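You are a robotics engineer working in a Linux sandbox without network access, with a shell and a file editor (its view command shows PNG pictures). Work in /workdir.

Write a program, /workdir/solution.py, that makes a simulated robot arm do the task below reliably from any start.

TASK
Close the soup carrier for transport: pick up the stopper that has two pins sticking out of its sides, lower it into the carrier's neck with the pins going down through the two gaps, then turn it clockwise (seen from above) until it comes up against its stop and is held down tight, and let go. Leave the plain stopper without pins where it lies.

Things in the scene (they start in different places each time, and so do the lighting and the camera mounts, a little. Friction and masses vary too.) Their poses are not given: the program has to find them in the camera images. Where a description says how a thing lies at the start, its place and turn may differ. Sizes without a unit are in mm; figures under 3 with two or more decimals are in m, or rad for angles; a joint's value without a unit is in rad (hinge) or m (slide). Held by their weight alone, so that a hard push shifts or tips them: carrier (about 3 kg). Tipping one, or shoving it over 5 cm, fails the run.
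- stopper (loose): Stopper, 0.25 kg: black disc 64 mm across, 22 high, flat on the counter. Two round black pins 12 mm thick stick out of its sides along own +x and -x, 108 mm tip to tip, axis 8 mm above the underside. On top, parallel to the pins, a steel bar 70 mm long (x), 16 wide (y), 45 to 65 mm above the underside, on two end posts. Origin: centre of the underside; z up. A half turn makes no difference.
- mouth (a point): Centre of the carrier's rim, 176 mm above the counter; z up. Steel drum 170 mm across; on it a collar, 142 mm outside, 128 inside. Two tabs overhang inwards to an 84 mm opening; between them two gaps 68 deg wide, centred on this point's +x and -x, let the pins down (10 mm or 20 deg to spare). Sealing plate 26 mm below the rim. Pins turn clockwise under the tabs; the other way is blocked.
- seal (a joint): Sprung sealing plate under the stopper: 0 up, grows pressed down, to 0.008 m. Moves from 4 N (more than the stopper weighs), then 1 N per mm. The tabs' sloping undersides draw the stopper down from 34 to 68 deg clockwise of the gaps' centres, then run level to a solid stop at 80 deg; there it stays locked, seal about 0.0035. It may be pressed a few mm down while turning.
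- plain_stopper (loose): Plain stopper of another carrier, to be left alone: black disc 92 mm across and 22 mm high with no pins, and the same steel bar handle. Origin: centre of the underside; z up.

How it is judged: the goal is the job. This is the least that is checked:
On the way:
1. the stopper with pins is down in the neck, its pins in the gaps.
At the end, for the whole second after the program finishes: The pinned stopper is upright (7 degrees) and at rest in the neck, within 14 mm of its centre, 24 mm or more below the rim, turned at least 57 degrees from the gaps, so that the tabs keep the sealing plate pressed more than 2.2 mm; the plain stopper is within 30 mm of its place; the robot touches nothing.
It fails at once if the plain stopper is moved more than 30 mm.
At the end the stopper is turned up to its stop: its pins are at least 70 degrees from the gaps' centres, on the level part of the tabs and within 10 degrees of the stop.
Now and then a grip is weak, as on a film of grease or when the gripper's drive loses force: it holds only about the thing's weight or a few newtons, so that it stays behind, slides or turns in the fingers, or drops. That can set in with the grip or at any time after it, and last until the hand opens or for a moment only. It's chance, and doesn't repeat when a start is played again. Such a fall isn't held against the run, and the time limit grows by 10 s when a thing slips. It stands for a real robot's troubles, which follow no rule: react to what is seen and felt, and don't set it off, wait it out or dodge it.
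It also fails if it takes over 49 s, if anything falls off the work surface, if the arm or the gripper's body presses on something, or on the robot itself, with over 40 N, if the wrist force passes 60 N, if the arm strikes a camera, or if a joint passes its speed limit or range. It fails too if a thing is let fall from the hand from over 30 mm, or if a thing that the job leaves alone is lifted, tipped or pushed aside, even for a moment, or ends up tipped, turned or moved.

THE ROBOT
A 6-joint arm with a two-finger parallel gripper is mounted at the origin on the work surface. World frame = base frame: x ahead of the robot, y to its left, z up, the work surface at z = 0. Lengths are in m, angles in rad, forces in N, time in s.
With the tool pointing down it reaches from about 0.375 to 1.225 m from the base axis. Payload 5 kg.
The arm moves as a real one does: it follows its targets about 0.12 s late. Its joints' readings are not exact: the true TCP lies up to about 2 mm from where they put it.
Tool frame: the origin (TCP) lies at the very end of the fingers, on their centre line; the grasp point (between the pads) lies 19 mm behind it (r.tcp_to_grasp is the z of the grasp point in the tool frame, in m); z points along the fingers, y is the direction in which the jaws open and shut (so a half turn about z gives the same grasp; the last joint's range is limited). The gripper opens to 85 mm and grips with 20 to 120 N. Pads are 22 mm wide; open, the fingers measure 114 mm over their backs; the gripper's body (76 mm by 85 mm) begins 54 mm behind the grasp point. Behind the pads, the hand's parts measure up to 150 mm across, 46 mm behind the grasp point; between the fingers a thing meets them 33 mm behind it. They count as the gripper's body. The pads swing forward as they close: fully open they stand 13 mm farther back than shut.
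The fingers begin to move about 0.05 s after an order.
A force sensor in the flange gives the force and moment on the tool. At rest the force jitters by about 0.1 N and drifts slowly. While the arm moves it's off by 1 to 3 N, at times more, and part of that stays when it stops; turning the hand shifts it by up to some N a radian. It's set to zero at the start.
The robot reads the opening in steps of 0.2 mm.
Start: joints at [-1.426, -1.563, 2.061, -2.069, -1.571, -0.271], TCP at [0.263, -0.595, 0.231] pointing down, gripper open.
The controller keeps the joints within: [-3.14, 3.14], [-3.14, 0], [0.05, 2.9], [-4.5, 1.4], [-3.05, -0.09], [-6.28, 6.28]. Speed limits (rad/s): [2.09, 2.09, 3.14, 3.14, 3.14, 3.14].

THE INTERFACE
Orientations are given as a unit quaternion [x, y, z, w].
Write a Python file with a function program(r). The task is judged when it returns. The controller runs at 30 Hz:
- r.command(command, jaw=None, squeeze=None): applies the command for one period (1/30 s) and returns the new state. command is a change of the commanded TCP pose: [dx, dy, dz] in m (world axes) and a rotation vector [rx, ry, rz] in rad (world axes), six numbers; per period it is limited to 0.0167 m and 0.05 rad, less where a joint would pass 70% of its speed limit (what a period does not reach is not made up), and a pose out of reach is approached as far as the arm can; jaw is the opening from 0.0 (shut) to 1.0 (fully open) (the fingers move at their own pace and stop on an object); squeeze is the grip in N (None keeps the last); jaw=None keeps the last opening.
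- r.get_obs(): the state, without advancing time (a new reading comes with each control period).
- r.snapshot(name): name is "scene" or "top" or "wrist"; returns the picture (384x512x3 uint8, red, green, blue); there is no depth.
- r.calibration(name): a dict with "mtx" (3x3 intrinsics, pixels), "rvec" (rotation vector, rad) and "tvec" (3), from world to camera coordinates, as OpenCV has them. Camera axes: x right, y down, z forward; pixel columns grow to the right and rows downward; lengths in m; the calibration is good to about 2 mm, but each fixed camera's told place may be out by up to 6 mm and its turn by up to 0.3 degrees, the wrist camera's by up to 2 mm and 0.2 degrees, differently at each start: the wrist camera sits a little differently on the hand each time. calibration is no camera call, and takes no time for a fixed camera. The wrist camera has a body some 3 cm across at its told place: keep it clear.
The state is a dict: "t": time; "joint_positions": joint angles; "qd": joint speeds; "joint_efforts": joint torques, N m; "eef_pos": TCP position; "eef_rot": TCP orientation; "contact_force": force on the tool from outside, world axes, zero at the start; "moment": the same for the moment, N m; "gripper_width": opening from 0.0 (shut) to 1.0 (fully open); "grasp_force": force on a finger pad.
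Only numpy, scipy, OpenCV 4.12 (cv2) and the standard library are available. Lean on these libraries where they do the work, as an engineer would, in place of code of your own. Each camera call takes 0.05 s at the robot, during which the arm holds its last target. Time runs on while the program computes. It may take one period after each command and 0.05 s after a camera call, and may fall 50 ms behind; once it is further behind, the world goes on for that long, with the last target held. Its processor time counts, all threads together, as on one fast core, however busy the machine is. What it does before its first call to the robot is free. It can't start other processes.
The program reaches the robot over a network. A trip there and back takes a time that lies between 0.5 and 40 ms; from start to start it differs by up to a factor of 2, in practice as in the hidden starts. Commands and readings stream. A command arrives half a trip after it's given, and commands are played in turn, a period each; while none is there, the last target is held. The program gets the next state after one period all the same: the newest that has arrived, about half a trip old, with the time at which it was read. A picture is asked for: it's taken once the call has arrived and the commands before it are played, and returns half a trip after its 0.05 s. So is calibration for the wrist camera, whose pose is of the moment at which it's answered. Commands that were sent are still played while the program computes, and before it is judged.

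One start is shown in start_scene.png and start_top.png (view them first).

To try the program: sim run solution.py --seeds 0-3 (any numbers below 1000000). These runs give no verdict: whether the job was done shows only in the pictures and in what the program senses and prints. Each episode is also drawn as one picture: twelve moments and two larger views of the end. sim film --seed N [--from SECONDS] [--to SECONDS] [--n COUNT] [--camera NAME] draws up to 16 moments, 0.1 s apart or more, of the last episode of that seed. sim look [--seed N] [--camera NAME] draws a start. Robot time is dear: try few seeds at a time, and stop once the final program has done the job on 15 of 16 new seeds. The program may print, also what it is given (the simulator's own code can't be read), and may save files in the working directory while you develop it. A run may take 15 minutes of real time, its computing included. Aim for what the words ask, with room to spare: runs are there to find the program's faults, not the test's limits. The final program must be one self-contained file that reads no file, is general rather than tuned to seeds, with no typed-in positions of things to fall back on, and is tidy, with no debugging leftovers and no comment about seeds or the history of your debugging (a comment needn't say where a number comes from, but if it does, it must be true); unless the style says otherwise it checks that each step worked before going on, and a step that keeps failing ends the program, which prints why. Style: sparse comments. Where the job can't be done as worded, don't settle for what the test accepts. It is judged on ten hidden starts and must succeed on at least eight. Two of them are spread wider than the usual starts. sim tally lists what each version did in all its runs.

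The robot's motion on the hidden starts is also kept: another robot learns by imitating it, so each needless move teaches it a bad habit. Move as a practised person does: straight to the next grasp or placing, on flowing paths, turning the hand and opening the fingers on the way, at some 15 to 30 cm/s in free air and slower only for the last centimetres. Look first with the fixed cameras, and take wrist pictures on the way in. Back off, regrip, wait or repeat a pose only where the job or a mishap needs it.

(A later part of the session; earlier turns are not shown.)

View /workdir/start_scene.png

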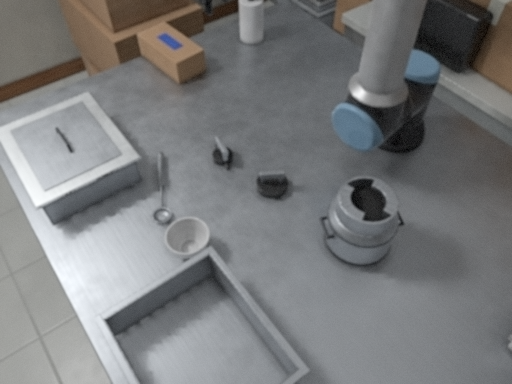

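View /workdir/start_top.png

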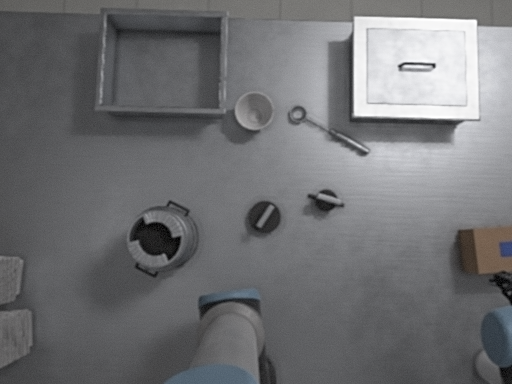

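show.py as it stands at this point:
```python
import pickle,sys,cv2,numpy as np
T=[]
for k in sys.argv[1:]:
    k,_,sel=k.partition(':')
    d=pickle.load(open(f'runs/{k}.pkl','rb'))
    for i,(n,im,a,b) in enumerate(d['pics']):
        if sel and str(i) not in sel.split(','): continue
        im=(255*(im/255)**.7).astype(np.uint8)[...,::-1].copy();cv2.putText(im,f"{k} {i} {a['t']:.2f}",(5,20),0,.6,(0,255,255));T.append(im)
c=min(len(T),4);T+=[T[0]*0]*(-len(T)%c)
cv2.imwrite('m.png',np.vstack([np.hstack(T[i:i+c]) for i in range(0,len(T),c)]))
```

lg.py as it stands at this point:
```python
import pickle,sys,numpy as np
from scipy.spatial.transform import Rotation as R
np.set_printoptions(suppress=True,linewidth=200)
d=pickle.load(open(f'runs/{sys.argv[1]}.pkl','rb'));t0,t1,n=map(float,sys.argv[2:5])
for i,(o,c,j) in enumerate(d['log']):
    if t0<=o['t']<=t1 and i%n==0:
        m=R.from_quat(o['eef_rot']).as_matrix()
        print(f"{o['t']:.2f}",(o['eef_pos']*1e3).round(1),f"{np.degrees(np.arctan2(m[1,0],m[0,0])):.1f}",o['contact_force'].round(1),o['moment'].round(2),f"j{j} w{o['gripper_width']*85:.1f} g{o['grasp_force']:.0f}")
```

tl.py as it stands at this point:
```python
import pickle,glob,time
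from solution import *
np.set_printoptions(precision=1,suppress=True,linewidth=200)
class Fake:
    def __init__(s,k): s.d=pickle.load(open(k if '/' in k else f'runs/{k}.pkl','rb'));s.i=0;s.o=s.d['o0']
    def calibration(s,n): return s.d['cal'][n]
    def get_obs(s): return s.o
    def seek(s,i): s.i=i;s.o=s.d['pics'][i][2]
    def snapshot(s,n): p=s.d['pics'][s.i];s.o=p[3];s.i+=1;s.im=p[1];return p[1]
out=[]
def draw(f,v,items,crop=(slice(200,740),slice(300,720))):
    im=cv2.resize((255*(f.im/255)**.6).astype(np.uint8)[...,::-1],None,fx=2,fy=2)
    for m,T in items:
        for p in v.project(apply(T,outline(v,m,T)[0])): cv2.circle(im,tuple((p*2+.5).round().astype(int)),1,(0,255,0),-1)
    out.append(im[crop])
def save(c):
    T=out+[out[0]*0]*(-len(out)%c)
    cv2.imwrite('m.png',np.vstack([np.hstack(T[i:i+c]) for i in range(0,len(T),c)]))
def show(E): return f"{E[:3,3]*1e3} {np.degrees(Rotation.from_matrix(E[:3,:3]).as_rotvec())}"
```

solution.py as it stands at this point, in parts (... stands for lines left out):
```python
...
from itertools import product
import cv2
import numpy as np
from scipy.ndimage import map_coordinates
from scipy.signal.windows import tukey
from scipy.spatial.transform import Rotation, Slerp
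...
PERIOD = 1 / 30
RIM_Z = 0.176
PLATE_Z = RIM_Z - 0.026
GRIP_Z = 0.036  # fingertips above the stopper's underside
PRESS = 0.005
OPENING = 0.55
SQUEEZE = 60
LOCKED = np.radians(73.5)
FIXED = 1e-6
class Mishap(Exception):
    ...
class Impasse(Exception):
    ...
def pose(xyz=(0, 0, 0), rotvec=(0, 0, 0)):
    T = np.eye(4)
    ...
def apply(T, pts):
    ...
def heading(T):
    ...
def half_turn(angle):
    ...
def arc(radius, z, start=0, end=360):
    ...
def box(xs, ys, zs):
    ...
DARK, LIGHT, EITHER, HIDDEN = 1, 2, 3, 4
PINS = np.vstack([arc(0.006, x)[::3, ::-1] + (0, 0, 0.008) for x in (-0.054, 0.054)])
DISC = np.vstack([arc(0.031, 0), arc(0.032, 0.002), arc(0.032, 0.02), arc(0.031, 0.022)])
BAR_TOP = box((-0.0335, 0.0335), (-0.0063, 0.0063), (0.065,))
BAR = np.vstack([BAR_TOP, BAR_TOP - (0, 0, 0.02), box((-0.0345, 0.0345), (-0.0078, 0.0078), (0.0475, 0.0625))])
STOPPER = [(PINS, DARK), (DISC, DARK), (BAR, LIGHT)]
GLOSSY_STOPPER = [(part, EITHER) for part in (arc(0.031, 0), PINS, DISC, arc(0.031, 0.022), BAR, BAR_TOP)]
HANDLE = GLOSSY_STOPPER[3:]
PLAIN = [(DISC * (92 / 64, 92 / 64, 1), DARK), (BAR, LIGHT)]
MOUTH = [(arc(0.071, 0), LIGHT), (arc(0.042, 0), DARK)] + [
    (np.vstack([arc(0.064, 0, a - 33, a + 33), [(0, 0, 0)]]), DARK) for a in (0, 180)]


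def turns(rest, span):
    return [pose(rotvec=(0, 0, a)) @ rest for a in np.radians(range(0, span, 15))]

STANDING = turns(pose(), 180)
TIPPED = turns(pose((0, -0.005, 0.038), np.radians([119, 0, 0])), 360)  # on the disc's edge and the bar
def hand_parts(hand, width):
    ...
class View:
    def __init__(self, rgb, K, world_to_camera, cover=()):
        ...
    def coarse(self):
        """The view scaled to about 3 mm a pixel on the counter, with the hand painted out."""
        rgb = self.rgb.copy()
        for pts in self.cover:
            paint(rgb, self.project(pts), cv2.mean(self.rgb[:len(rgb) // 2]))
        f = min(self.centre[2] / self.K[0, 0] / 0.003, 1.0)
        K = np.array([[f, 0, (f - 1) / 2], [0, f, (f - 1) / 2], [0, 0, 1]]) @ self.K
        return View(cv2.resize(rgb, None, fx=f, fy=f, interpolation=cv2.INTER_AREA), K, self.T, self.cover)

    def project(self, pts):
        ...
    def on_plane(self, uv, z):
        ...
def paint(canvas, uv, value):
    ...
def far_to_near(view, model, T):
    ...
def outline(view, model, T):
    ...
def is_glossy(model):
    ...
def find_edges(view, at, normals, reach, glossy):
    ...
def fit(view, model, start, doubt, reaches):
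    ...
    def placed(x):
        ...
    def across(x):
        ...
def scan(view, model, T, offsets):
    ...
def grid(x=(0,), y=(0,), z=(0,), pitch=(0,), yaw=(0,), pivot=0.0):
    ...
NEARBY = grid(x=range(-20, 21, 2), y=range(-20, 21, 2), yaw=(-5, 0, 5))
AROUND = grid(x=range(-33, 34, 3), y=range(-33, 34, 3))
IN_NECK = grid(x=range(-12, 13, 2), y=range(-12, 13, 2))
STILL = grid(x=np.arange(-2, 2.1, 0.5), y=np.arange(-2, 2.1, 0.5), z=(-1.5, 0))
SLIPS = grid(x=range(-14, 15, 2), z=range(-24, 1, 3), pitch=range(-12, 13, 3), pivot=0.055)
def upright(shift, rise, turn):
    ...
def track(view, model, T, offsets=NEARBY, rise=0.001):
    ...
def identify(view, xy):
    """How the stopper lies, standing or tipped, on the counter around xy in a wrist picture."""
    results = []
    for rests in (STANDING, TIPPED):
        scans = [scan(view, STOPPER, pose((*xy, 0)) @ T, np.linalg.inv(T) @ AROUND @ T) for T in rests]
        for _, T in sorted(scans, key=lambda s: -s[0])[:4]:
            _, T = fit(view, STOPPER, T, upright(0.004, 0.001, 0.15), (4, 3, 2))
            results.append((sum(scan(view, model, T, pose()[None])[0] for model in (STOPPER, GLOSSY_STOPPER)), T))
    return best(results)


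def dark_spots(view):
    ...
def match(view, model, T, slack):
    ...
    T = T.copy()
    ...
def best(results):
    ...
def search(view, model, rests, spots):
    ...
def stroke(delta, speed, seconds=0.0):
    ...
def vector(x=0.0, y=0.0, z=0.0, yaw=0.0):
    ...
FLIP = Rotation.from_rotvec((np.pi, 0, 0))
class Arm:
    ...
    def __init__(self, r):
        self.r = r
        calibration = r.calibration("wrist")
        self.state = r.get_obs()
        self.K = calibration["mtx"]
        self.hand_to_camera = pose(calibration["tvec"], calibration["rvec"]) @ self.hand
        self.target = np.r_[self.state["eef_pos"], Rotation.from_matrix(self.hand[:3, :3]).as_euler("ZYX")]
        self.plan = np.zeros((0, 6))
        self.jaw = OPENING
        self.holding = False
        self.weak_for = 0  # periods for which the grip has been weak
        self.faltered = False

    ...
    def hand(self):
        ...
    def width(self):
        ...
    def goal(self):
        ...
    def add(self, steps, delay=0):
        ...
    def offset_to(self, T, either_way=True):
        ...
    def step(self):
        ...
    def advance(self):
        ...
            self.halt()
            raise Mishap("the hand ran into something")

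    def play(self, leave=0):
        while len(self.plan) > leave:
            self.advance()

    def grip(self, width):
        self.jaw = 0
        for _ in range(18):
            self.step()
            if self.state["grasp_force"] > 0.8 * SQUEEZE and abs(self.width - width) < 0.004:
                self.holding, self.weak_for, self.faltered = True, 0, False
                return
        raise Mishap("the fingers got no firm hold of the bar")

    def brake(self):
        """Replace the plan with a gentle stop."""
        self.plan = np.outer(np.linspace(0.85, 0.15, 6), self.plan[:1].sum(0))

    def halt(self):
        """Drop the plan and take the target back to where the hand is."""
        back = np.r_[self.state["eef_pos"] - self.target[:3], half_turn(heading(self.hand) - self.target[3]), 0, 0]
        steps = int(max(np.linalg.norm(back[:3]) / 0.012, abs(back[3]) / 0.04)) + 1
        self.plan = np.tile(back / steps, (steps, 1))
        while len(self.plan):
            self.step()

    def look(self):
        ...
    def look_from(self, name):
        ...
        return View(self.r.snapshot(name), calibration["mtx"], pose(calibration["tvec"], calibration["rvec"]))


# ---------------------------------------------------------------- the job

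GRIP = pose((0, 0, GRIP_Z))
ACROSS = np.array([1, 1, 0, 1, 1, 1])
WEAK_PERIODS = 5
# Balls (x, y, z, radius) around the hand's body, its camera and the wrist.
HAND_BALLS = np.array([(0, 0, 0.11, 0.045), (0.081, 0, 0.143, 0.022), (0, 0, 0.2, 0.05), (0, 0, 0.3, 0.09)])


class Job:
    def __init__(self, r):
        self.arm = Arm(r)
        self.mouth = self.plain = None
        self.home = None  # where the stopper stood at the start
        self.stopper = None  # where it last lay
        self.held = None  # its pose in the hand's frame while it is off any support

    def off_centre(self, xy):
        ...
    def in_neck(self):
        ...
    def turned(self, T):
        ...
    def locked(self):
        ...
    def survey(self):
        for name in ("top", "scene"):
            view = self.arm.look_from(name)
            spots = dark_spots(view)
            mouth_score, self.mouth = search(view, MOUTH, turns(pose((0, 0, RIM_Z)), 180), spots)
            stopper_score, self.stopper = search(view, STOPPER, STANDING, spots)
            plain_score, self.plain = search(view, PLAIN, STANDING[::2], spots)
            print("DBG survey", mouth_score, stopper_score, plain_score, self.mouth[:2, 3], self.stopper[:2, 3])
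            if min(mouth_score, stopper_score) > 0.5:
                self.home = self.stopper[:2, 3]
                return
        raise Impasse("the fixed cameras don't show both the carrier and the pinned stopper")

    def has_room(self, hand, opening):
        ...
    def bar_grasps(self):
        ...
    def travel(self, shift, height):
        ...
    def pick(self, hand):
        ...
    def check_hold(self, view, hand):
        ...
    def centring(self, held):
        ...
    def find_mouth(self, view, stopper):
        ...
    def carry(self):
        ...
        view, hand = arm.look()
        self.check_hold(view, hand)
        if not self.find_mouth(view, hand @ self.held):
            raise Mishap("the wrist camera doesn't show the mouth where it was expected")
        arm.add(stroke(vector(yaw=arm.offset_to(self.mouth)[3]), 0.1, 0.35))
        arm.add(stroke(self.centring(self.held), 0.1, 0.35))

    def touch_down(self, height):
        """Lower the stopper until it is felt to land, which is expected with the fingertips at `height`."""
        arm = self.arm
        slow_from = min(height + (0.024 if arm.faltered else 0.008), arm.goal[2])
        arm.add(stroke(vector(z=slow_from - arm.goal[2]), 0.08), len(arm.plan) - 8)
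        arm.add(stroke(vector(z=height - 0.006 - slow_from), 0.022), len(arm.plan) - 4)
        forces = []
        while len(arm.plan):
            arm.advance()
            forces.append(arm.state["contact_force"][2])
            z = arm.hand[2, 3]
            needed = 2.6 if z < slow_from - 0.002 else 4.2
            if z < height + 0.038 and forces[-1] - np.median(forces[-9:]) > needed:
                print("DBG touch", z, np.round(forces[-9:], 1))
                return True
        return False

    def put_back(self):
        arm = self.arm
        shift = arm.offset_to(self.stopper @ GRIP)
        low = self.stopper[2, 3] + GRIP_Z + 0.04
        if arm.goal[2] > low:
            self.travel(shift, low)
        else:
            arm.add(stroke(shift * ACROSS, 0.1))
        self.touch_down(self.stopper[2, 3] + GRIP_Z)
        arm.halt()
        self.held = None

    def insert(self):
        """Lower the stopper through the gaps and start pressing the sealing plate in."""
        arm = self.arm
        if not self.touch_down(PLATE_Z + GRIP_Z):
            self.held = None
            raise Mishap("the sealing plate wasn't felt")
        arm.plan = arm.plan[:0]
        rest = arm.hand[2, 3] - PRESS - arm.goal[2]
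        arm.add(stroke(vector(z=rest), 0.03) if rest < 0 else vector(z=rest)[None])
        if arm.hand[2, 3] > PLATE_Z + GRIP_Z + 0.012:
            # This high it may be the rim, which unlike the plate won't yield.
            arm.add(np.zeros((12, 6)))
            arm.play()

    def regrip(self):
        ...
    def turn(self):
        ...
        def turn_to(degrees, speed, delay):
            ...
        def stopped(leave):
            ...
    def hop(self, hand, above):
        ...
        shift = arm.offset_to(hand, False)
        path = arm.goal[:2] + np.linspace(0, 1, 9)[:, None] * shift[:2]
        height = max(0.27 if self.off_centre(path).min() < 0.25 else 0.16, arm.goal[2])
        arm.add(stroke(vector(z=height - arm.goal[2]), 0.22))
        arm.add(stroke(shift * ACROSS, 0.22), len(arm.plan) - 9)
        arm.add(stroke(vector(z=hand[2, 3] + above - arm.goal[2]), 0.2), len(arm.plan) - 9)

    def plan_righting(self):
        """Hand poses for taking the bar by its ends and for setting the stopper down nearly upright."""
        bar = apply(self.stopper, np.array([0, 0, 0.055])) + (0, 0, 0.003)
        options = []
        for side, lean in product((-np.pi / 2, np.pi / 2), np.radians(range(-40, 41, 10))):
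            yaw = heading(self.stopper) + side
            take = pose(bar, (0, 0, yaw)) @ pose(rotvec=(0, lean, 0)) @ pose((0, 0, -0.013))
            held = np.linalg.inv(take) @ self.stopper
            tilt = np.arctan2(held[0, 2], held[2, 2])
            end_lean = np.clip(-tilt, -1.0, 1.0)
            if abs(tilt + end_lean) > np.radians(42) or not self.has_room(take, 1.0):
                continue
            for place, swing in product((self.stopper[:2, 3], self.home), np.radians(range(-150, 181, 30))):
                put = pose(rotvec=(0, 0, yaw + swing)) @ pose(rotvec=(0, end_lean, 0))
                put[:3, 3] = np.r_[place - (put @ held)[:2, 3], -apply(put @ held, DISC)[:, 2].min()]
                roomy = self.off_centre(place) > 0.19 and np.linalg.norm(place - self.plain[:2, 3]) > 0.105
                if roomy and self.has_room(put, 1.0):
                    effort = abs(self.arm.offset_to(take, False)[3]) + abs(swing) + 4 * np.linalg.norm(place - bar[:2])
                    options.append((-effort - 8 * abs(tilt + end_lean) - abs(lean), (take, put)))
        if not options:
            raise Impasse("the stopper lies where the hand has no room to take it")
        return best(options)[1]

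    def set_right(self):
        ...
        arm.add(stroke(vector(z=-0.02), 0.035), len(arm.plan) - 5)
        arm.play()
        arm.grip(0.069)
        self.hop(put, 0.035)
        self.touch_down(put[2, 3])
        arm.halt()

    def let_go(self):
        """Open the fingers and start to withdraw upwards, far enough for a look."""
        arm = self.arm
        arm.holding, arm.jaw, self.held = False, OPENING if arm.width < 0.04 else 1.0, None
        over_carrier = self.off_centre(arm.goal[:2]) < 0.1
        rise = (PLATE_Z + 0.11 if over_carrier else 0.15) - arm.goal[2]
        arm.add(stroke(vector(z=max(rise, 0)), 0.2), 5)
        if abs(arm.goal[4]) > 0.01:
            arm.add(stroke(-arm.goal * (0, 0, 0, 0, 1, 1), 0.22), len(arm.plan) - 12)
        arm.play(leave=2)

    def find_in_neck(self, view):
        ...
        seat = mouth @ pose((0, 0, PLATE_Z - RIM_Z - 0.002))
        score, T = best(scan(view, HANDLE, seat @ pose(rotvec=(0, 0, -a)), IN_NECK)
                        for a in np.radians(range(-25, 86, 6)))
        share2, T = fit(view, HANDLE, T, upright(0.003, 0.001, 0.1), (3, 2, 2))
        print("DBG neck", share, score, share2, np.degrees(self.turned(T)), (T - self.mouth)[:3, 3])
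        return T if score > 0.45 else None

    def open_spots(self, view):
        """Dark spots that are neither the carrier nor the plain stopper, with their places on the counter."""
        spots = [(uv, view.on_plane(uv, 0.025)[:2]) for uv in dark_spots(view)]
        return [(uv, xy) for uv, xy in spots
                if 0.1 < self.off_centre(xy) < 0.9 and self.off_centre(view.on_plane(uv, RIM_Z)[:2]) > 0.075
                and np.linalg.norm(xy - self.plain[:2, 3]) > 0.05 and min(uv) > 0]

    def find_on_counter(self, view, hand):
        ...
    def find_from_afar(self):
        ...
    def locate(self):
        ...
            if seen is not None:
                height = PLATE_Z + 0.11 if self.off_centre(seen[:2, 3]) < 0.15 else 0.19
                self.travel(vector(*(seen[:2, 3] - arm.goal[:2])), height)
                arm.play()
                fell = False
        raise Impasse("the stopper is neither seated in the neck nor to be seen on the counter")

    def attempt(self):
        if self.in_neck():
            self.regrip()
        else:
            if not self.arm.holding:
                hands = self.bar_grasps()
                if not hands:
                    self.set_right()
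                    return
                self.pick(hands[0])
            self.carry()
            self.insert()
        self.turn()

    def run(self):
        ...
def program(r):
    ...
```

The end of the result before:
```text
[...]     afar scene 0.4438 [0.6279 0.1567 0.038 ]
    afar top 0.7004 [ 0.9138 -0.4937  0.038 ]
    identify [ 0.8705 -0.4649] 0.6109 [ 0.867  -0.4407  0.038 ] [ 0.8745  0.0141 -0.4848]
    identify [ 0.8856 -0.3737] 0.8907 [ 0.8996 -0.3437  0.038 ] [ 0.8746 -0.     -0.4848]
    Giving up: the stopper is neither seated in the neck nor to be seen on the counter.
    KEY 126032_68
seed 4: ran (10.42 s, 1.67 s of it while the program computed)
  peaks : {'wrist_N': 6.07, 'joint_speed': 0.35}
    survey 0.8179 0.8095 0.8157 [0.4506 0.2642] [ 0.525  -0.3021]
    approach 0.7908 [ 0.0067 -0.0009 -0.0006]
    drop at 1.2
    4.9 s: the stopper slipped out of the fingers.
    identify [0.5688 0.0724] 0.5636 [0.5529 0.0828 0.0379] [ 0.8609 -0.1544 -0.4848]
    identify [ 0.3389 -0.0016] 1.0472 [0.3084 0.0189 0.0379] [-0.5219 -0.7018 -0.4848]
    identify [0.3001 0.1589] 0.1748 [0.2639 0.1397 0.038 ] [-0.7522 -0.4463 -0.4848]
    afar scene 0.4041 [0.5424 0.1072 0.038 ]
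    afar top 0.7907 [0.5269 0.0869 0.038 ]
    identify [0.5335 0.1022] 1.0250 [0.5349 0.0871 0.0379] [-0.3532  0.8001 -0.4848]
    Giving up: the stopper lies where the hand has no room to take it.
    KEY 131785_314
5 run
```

```bash
cd /workdir; python3 show.py 246384_543:4,5 31787_692:2,3 366905_345:2,3 126032_68:2,3 131785_314:2,3,6 ; ls -t pics | head -8; python3 lg.py 246384_543 11.5 17 4
```

View /workdir/m.png

```bash
cd /workdir; sim film --seed 0 --from 10.5 --to 16.8 --n 12 --camera scene
```

```text
film_52_4.png
film_52_3.png
film_52_2.png
film_52_1.png
film_52_0.png
film_47_7.png
film_47_6.png
film_47_5.png
11.56 [ 374.8 -227.8   51.6] 10.5 [-5.  -2.9 -1.6] [-0.26  1.19  0.01] j1.0 w85.0 g0
11.69 [ 374.7 -227.5   31. ] 10.5 [-4.9 -3.2 -1.6] [-0.27  1.22  0.02] j1.0 w85.0 g0
11.82 [ 374.7 -227.4   19.9] 10.5 [-4.7 -2.6 -1.6] [-0.26  1.19  0.02] j1.0 w85.0 g0
11.96 [ 374.7 -227.4   14.6] 10.5 [-3.9 -2.6 -1.7] [-0.26  1.14  0.01] j1.0 w85.0 g0
12.09 [ 374.7 -227.4   10.2] 10.5 [-4.  -2.3 -1.4] [-0.26  1.16  0.02] j1.0 w85.0 g0
12.22 [ 374.7 -227.4    5.8] 10.5 [-4.9 -2.1 -1.5] [-0.27  1.17  0.01] j0 w85.0 g0
12.36 [ 374.7 -227.3    3.4] 10.5 [-4.5 -2.3 -1.9] [-0.25  1.15  0.02] j0 w72.9 g0
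12.49 [ 375.1 -227.9    3.6] 10.5 [-5.4  1.2 17.7] [ 1.14 -1.24  0.49] j0 w68.1 g63
12.62 [ 374.7 -227.4    5. ] 10.5 [-4.4 -2.2 -4.8] [-0.32  1.45  0.02] j0 w67.9 g67
12.76 [ 374.6 -227.2   16.9] 10.4 [-4.9 -2.4 -6.2] [-0.39  1.79  0.02] j0 w67.7 g69
12.89 [ 374.7 -227.5   40.7] 10.4 [-5.  -2.9 -5.8] [-0.38  1.69  0.02] j0 w67.7 g69
13.03 [ 374.8 -227.7   68.4] 10.5 [-4.3 -3.6 -5.4] [-0.37  1.67  0.03] j0 w67.7 g69
13.16 [ 374.8 -227.7   96.4] 10.5 [-4.2 -2.6 -4.8] [-0.36  1.66  0.02] j0 w67.7 g69
13.29 [ 374.8 -227.6  124.3] 10.5 [-4.6 -2.5 -5.6] [-0.39  1.65  0.02] j0 w67.7 g69
13.43 [ 374.7 -227.6  147.4] 10.5 [-5.  -1.9 -3.5] [-0.34  1.6   0.02] j0 w67.7 g69
13.56 [ 374.7 -227.3  157.6] 10.5 [-5.6 -2.8 -4.3] [-0.36  1.46  0.03] j0 w67.7 g69
13.69 [ 374.9 -226.9  159.3] 10.5 [-5.  -2.1 -4. ] [-0.3   1.18  0.03] j0 w67.7 g69
13.82 [ 375.2 -226.8  159.5] 10.5 [-6.1 -2.8 -3.8] [-0.24  0.87  0.05] j0 w67.7 g69
13.96 [ 375.6 -226.7  159.5] 10.5 [-7.  -2.8 -2.2] [-0.16  0.54  0.07] j0 w67.7 g69
14.09 [ 376.  -226.7  159.5] 10.5 [-6.4 -2.6 -2.4] [-0.1   0.22  0.04] j0 w67.7 g69
14.22 [ 376.4 -226.7  159.6] 10.5 [-5.6 -2.1 -2.3] [-0.04 -0.11  0.07] j0 w67.7 g69
14.36 [ 376.7 -226.7  159.6] 10.5 [-5.8 -2.9 -1.9] [ 0.01 -0.44  0.07] j0 w67.7 g69
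14.49 [ 377.1 -226.6  159.6] 10.5 [-5.5 -2.3 -1.1] [ 0.09 -0.77  0.08] j0 w67.7 g69
14.62 [ 377.5 -226.6  159.7] 10.5 [-5.5 -3.1 -1.1] [ 0.16 -1.08  0.09] j0 w67.7 g69
14.76 [ 377.9 -226.5  159.7] 10.5 [-5.2 -2.7 -0.3] [ 0.22 -1.38  0.08] j0 w67.7 g69
14.89 [ 378.3 -226.5  159.7] 10.5 [-5.2 -3.   0.1] [ 0.27 -1.63  0.08] j0 w67.7 g69
15.03 [ 378.6 -226.4  159.7] 10.5 [-4.8 -2.9  0.3] [ 0.33 -1.89  0.09] j0 w67.7 g69
15.16 [ 379.2 -226.5  156.1] 10.5 [-4.3 -2.   1.2] [ 0.35 -2.    0.08] j0 w67.7 g69
15.29 [ 379.7 -226.6  141. ] 10.5 [-3.8 -1.7  1.1] [ 0.38 -2.11  0.08] j0 w67.7 g69
15.43 [ 379.5 -226.5  118. ] 10.5 [-3.  -2.3  1.5] [ 0.4  -2.14  0.1 ] j0 w67.7 g69
15.56 [ 379.4 -226.5   94.4] 10.5 [-3.9 -3.4  0.2] [ 0.42 -2.29  0.09] j0 w67.7 g69
15.69 [ 379.3 -226.4   78.2] 10.5 [-3.7 -2.6  0. ] [ 0.42 -2.24  0.07] j0 w67.7 g69
15.82 [ 379.3 -226.4   67. ] 10.5 [-3.9 -2.3  0.1] [ 0.41 -2.27  0.1 ] j0 w67.7 g69
15.96 [ 379.3 -226.4   61. ] 10.5 [-3.9 -2.1  0.7] [ 0.4  -2.18  0.09] j0 w67.7 g69
16.09 [ 379.3 -226.5   58. ] 10.5 [-3.8 -2.2  1.3] [ 0.39 -2.15  0.07] j0 w67.7 g69
16.23 [ 379.4 -226.5   55.3] 10.5 [-3.7 -2.4  0.8] [ 0.39 -2.15  0.09] j0 w67.7 g69
16.36 [ 379.6 -226.8   53.7] 10.5 [-1.8  9.2 49.8] [ 0.76  9.02 -2.55] j1.0 w67.7 g72
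```

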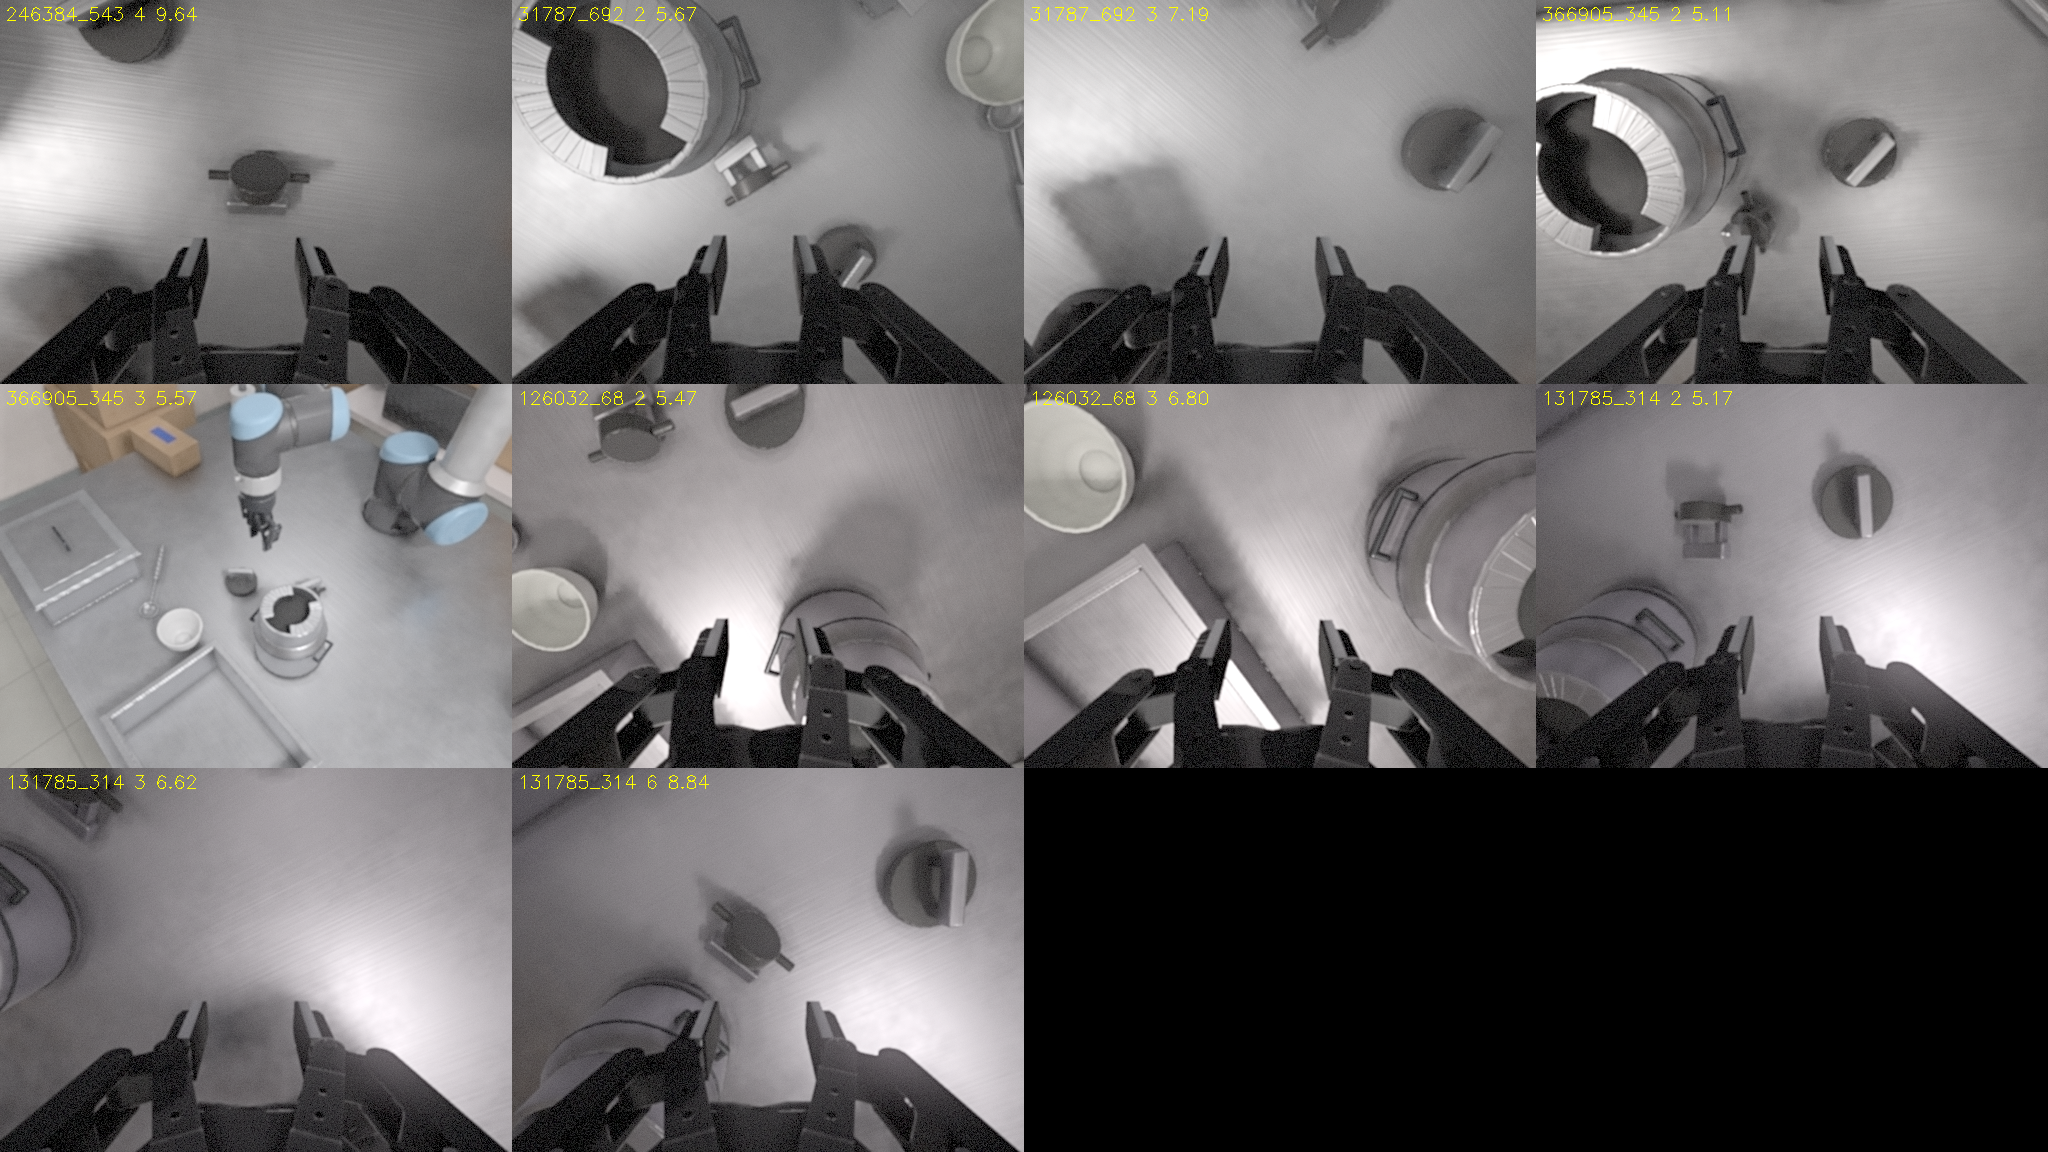

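```text
picture: /workdir/pics/part_1_0.png
```

View /workdir/pics/part_1_0.png

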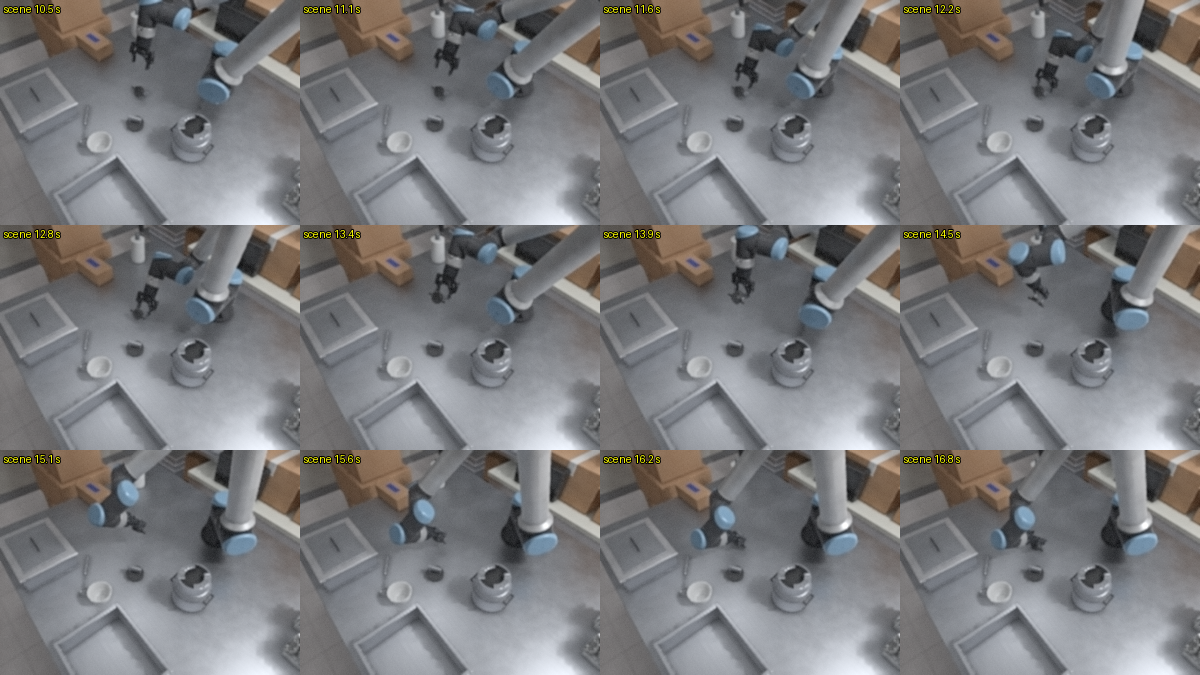

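```bash
cd /workdir; python3 - <<'E'
s=open('solution.py').read()
def rep(a,b):
    global s
    assert a in s,a
    s=s.replace(a,b)
def between(a,b,new):
    global s
    i=s.index(a);j=s.index(b,i);s=s[:i]+new+s[j:]
rep('''            results.append((sum(scan(view, model, T, pose()[None])[0] for model in (STOPPER, GLOSSY_STOPPER)), T))
''','''            score = sum(scan(view, model, T, pose()[None])[0] for model in (STOPPER, GLOSSY_STOPPER))
            results.append((score * min(len(outline(view, STOPPER, T)[0]) / 100, 1), T))
''')
rep("with the hand painted out","with what covers it painted out")
rep("MOUTH = [(arc","CARRIER = np.vstack([arc(0.071, 0), arc(0.085, -0.04), arc(0.085, -RIM_Z)])\nMOUTH = [(arc")
rep("        self.jaw = OPENING\n        self.holding","        self.jaw = self.opening = OPENING\n        self.holding")
rep("        self.jaw = 0\n","        self.opening, self.jaw = self.jaw, 0\n")
rep('''    def halt(self):
        """Drop the plan and take the target back to where the hand is."""
        back = np.r_[self.state["eef_pos"] - self.target[:3], half_turn(heading(self.hand) - self.target[3]), 0, 0]
''','''    def halt(self, lift=0.0):
        """Drop the plan and take the target back to where the hand is."""
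        back = vector(*(self.state["eef_pos"] + (0, 0, lift) - self.target[:3]), half_turn(heading(self.hand) - self.target[3]))
''')
rep("def touch_down(self, height):","def touch_down(self, height, creep):");rep("- slow_from), 0.022)","- slow_from), creep)")
rep("self.touch_down(PLATE_Z + GRIP_Z)","self.touch_down(PLATE_Z + GRIP_Z, 0.022)")
rep("self.touch_down(self.stopper[2, 3] + GRIP_Z)\n        arm.halt()","self.touch_down(self.stopper[2, 3] + GRIP_Z, 0.012)\n        arm.halt(lift=0.001)")
rep("        self.home = None  # where the stopper stood at the start\n","        self.home = None  # where the stopper stood at the start\n        self.clutter = []  # other dark spots on the counter\n")
rep("                self.home = self.stopper[:2, 3]\n","""                self.home = self.stopper[:2, 3]
                places = [view.on_plane(uv, 0.025)[:2] for uv in spots]
                self.clutter = [xy for xy in places if np.linalg.norm(xy - self.home) > 0.06] + [self.plain[:2, 3]]
""")
between("    def plan_righting","    def let_go",'''    def rightings(self, stopper):
        """Ways to take the bar by its ends and set the stopper down nearly upright: (merit, take, put)."""
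        bar = apply(stopper, np.array([0, 0, 0.055])) + (0, 0, 0.003)
        for side, lean in product((-np.pi / 2, np.pi / 2), np.radians(range(-40, 41, 10))):
            yaw = heading(stopper) + side
            take = pose(bar, (0, 0, yaw)) @ pose(rotvec=(0, lean, 0)) @ pose((0, 0, -0.013))
            held = np.linalg.inv(take) @ stopper
            tilt = np.arctan2(held[0, 2], held[2, 2])
            end_lean = np.clip(-tilt, -1.0, 1.0)
            tilt_left = abs(tilt + end_lean)
            if tilt_left > np.radians(42) or not self.has_room(take, 1.0):
                continue
            for place, swing in product((stopper[:2, 3], self.home), SWINGS):
                put = pose(rotvec=(0, 0, yaw + swing)) @ pose(rotvec=(0, end_lean, 0))
                put[:3, 3] = np.r_[place - (put @ held)[:2, 3], -apply(put @ held, DISC)[:, 2].min()]
                roomy = self.off_centre(place) > 0.18 and np.linalg.norm(place - self.plain[:2, 3]) > 0.105
                if roomy and self.has_room(put, 1.0):
                    effort = abs(self.arm.offset_to(take, False)[3]) + abs(swing) + 4 * np.linalg.norm(place - bar[:2])
                    yield -effort - 8 * tilt_left - abs(lean), take, put

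    def removals(self):
        """Ways to take a tipped stopper by a pin and lay it where it can be righted: (merit, take, put)."""
        for x, side in product((-0.046, 0.046), (0, np.pi)):
            pin = apply(self.stopper, np.array([x, 0, 0.008]))
            take = pose(pin - (0, 0, 0.01), (0, 0, heading(self.stopper) + side))
            if not self.has_room(take, PIN_OPENING):
                continue
            for swing in SWINGS:
                move = pose((*self.home, 0), (0, 0, swing)) @ pose(-self.stopper[:3, 3] * (1, 1, 0))
                if self.has_room(move @ take, PIN_OPENING) and any(self.rightings(move @ self.stopper)):
                    yield -abs(self.arm.offset_to(take, False)[3]) - abs(swing), take, move @ take
                    break

    def set_right(self):
        """Stand a tipped or hemmed-in stopper on a free place, or failing that move it to one."""
        arm = self.arm
        ways, arm.jaw, width = list(self.rightings(self.stopper)), 1.0, 0.069
        if not ways and self.stopper[2, 2] < 0:
            ways, arm.jaw, width = list(self.removals()), PIN_OPENING, 0.012
        if not ways:
            raise Impasse("the stopper lies where the hand has no room to take it")
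        _, take, put = best(ways)
        print("DBG right", arm.state["t"], width, arm.offset_to(take, False), take[:3, 3], take[:3, 2], put[:3, 3], put[:3, 2])
        self.hop(take, 0.02)
        arm.add(stroke(vector(z=-0.02), 0.035), len(arm.plan) - 5)
        arm.play()
        arm.grip(width)
        self.hop(put, 0.035)
        arm.play(leave=8)
        self.touch_down(put[2, 3], 0.012)
        arm.halt(lift=0.001)

''')
rep("WEAK_PERIODS = 5\n","WEAK_PERIODS = 5\nPIN_OPENING = 0.38\nSWINGS = np.radians(sorted(range(-150, 181, 30), key=abs))\n")
rep("False, OPENING if arm.width < 0.04 else 1.0, None\n","False, arm.opening, None\n        for _ in range(5):\n            arm.step()\n")
rep("max(rise, 0)), 0.2), 5)","max(rise, 0)), 0.2))")
between("    def open_spots","    def attempt",'''    def new_spots(self, view, centre):
        """Dark spots on the counter around `centre` that weren't there at the start, with their places."""
        spots = [(uv, view.on_plane(uv, 0.025)[:2]) for uv in dark_spots(view)]
        return [(uv, xy) for uv, xy in spots if np.linalg.norm(xy - centre) < 0.5
                and np.linalg.norm(xy - self.clutter, axis=1).min() > 0.035]

    def find_on_counter(self, view, hand):
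        view.cover.append(apply(self.mouth, CARRIER))
        results = []
        for _, xy in self.new_spots(view.coarse(), hand[:2, 3])[:5]:
            results.append(identify(view, xy))
            print("DBG identify", xy, results[-1][0], results[-1][1][:3, 3], results[-1][1][:3, 2])
            if results[-1][0] > 0.85:
                break
        return best(results)

    def find_from_afar(self, centre):
        for name in ("scene", "top"):
            view = self.arm.look_from(name)
            score, T = search(view, STOPPER, STANDING + TIPPED, [uv for uv, _ in self.new_spots(view, centre)])
            print("DBG afar", name, score, T if T is None else T[:3, 3])
            if score > 0.52:
                return T
        return None

    def locate(self):
        """Find the stopper after it has left the fingers: in the neck, or from straight above on the counter."""
        arm = self.arm
        centre = arm.goal[:2]
        if arm.goal[2] > 0.16 and self.off_centre(centre) > 0.02:
            arm.wait(0.7)  # it tumbles after a fall
        for _ in range(4):
            view, hand = arm.look()
            seated = self.find_in_neck(view) if self.off_centre(hand[:2, 3]) < 0.05 else None
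            if seated is not None:
                return seated
            score, seen = self.find_on_counter(view, hand)
            if score > 0.8 and np.linalg.norm((seen - hand)[:2, 3]) < 0.06:
                return seen
            if score < 0.6:
                seen = self.find_from_afar(centre)
            if seen is None and self.off_centre(centre) < 0.15:
                seen = self.mouth
            if seen is not None:
                height = PLATE_Z + 0.11 if self.off_centre(seen[:2, 3]) < 0.15 else 0.19
                self.travel(vector(*(seen[:2, 3] - arm.goal[:2])), height)
                arm.play()
        raise Impasse("the stopper is neither seated in the neck nor to be seen on the counter")

''')
rep('''    def grip(self''','''    def wait(self, seconds):
        self.add(np.zeros((round(seconds / PERIOD), 6)))
        self.play()

    def grip(self''')
rep('''            arm.add(np.zeros((12, 6)))
            arm.play()
''','''            arm.wait(0.4)
''')
open('solution.py','w').write(s)
E
cat > t10.py <<'E'
from tl import *
for k,sel in [('31787_692',(2,3)),('366905_345',(2,)),('126032_68',(2,3)),('131785_314',(2,3,6)),('246384_543',(2,4)),('old/246384_301.pkl',(3,4)),('old/31787_896.pkl',(5,)),('old/175932_937.pkl',(5,)),('old/126032_699.pkl',(5,8))]:
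    f=Fake(k);j=Job(f);j.survey();a=j.arm
    for i in sel:
        f.seek(i)
        if f.d['pics'][i][0]!='wrist': continue
        print(k,i);v,h=a.look();sc,T=j.find_on_counter(v,h)
        if sc>.8:
            j.stopper=T;t=time.process_time();print('   ways',len(list(j.rightings(T))),len(list(j.removals())),time.process_time()-t)
E
python3 t10.py | grep -v survey
```

```text
31787_692 2
DBG identify [ 0.4 -0.2] 0.39131720776008105 [ 0.4 -0.2 -0. ] [0. 0. 1.]
DBG identify [0.5 0.1] 0.45519680443125216 [0.5 0.1 0. ] [-0.1  0.9 -0.5]
DBG identify [0.8 0. ] 0.29929050739560276 [0.8 0.  0. ] [-0.2  0.9 -0.5]
DBG identify [ 0.5 -0.1] 0.5334441988207576 [ 0.5 -0.1  0. ] [-0. -0.  1.]
DBG identify [0.6 0.1] 0.45264297290140887 [0.6 0.2 0. ] [ 0.8 -0.4 -0.5]
31787_692 3
DBG identify [0.5 0.1] 0.7489283420128311 [0.5 0.1 0. ] [-0.  -0.9 -0.5]
DBG identify [ 0.2 -0.2] 0.26705845708396014 [ 0.3 -0.2  0. ] [-0.5 -0.7 -0.5]
DBG identify [ 0.5 -0.3] 0.08326714546561663 [ 0.5 -0.3  0. ] [0. 0. 1.]
DBG identify [0.3 0.3] 0.08549774313565549 [0.4 0.3 0. ] [0. 0. 1.]
DBG identify [0.4 0.1] 0.15333593369280407 [0.5 0.2 0. ] [0. 0. 1.]
366905_345 2
DBG identify [0.5 0.1] 0.672914783987409 [0.5 0.1 0. ] [-0.2 -0.8 -0.5]
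DBG identify [ 0.7 -0.3] 0.23180583546732633 [ 0.7 -0.3 -0. ] [-0.  0.  1.]
DBG identify [ 0.7 -0. ] 0.17369480083701974 [ 0.7 -0.   0. ] [0. 0. 1.]
DBG identify [ 0.4 -0.3] 0.10145368000986224 [ 0.5 -0.3  0. ] [0. 0. 1.]
DBG identify [ 0.4 -0.4] 0.08644967688821807 [ 0.3 -0.4  0. ] [0. 0. 1.]
126032_68 2
DBG identify [ 0.6 -0.2] 0.7670524628724366 [ 0.6 -0.1  0. ] [-0.2 -0.8 -0.5]
DBG identify [0.7 0.3] 0.3847414797543623 [0.7 0.3 0. ] [-0.  0.  1.]
DBG identify [ 0.7 -0. ] 0.5551817869519363 [ 0.7 -0.   0. ] [-0. -0.  1.]
DBG identify [0.6 0.1] 0.5236139427637853 [0.6 0.2 0. ] [ 0.8 -0.3 -0.5]
DBG identify [0.2 0.4] 0.15002667899218117 [0.3 0.4 0. ] [0. 0. 1.]
126032_68 3
DBG identify [0.7 0.1] 0.5773014602494968 [0.7 0.1 0. ] [-0.9  0.  -0.5]
DBG identify [0.8 0.4] 0.4860801047050717 [0.8 0.3 0. ] [-0.9  0.1 -0.5]
DBG identify [0.7 0.2] 0.7617590915411196 [0.8 0.3 0. ] [-0.9  0.1 -0.5]
DBG identify [0.4 0.1] 0.03647392773589829 [0.4 0.1 0. ] [ 0.8 -0.2 -0.5]
131785_314 2
DBG identify [0.2 0.2] 0.37491128683591535 [0.2 0.2 0. ] [-0.  0.  1.]
DBG identify [0.6 0.1] 0.6024517013424879 [0.6 0.1 0. ] [ 0.9 -0.1 -0.5]
DBG identify [0.6 0.4] 0.06605424065201485 [0.5 0.4 0. ] [0. 0. 1.]
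DBG identify [ 0.3 -0. ] 0.43233215849882073 [ 0.3 -0.   0. ] [-0.   0.9 -0.5]
DBG identify [0.7 0.2] 0.29515888956879566 [ 0.7  0.2 -0. ] [-0.  0.  1.]
131785_314 3
DBG identify [0.5 0.1] 0.45083467406390776 [0.5 0.1 0. ] [ 0. -0.  1.]
DBG identify [0.3 0.3] 0.10539649680392534 [0.3 0.4 0. ] [0. 0. 1.]
DBG identify [0.4 0.1] 0.31422224289366735 [0.4 0.2 0. ] [ 0.1 -0.9 -0.5]
DBG identify [ 0.4 -0.3] 0.0608146069955071 [ 0.3 -0.2  0. ] [-0.4 -0.8 -0.5]
131785_314 6
DBG identify [0.5 0.1] 1.0250747422845656 [0.5 0.1 0. ] [-0.4  0.8 -0.5]
   ways 0 4 0.01041255200000002
246384_543 2
DBG identify [ 0.4 -0.2] 0.4357265973079294 [ 0.4 -0.2 -0. ] [-0. -0.  1.]
DBG identify [0.2 0.5] 0.3175148456264969 [ 0.2  0.5 -0. ] [0. 0. 1.]
DBG identify [ 0.3 -0.2] 0.06971674550036765 [ 0.3 -0.2  0. ] [-0.8  0.2 -0.5]
DBG identify [0.5 0.1] 0.35179665359721046 [0.4 0.1 0. ] [-0.3  0.8 -0.5]
DBG identify [ 0.3 -0.1] 0.1282541828550209 [ 0.4 -0.1  0. ] [-0.2 -0.9 -0.5]
246384_543 4
DBG identify [ 0.4 -0.2] 0.9528148250212966 [ 0.4 -0.2  0. ] [-0.9 -0.2 -0.5]
   ways 84 4 0.032144688999999005
old/246384_301.pkl 3
DBG identify [ 0.4 -0.2] 0.9250845259062079 [ 0.4 -0.2  0. ] [-0.4 -0.8 -0.5]
   ways 114 4 0.05978366099999732
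old/246384_301.pkl 4
DBG identify [ 0.4 -0.2] 0.9223006910306173 [ 0.4 -0.2  0. ] [-0.2 -0.8 -0.5]
   ways 118 4 0.056413835000000745
old/31787_896.pkl 5
DBG identify [ 0.6 -0.1] 0.870295279300418 [ 0.6 -0.1  0. ] [ 0.3 -0.8 -0.5]
   ways 0 4 0.007568014000000289
old/175932_937.pkl 5
DBG identify [0.7 0. ] 0.45772881823673855 [0.7 0.  0. ] [-0.   0.9 -0.5]
DBG identify [0.3 0.1] 1.0502225085788457 [0.4 0.1 0. ] [-0.9 -0.1 -0.5]
   ways 0 4 0.008360594999999194
old/126032_699.pkl 5
DBG identify [0.7 0.3] 0.41534033260747893 [0.7 0.3 0. ] [ 0. -0.  1.]
DBG identify [0.7 0. ] 0.5546164311740208 [ 0.7 -0.  -0. ] [-0. -0.  1.]
DBG identify [ 0.5 -0.2] 0.7105988096680387 [ 0.5 -0.2  0. ] [-0.2 -0.9 -0.5]
DBG identify [0.3 0.4] 0.16277281009066 [0.3 0.4 0. ] [0. 0. 1.]
DBG identify [0.9 0. ] 0.17171802108998532 [0.9 0.  0. ] [ 0.6  0.6 -0.5]
old/126032_699.pkl 8
DBG identify [ 0.5 -0.2] 0.9562338138520883 [ 0.5 -0.2  0. ] [-0.2 -0.8 -0.5]
   ways 131 4 0.057351660999998444
```

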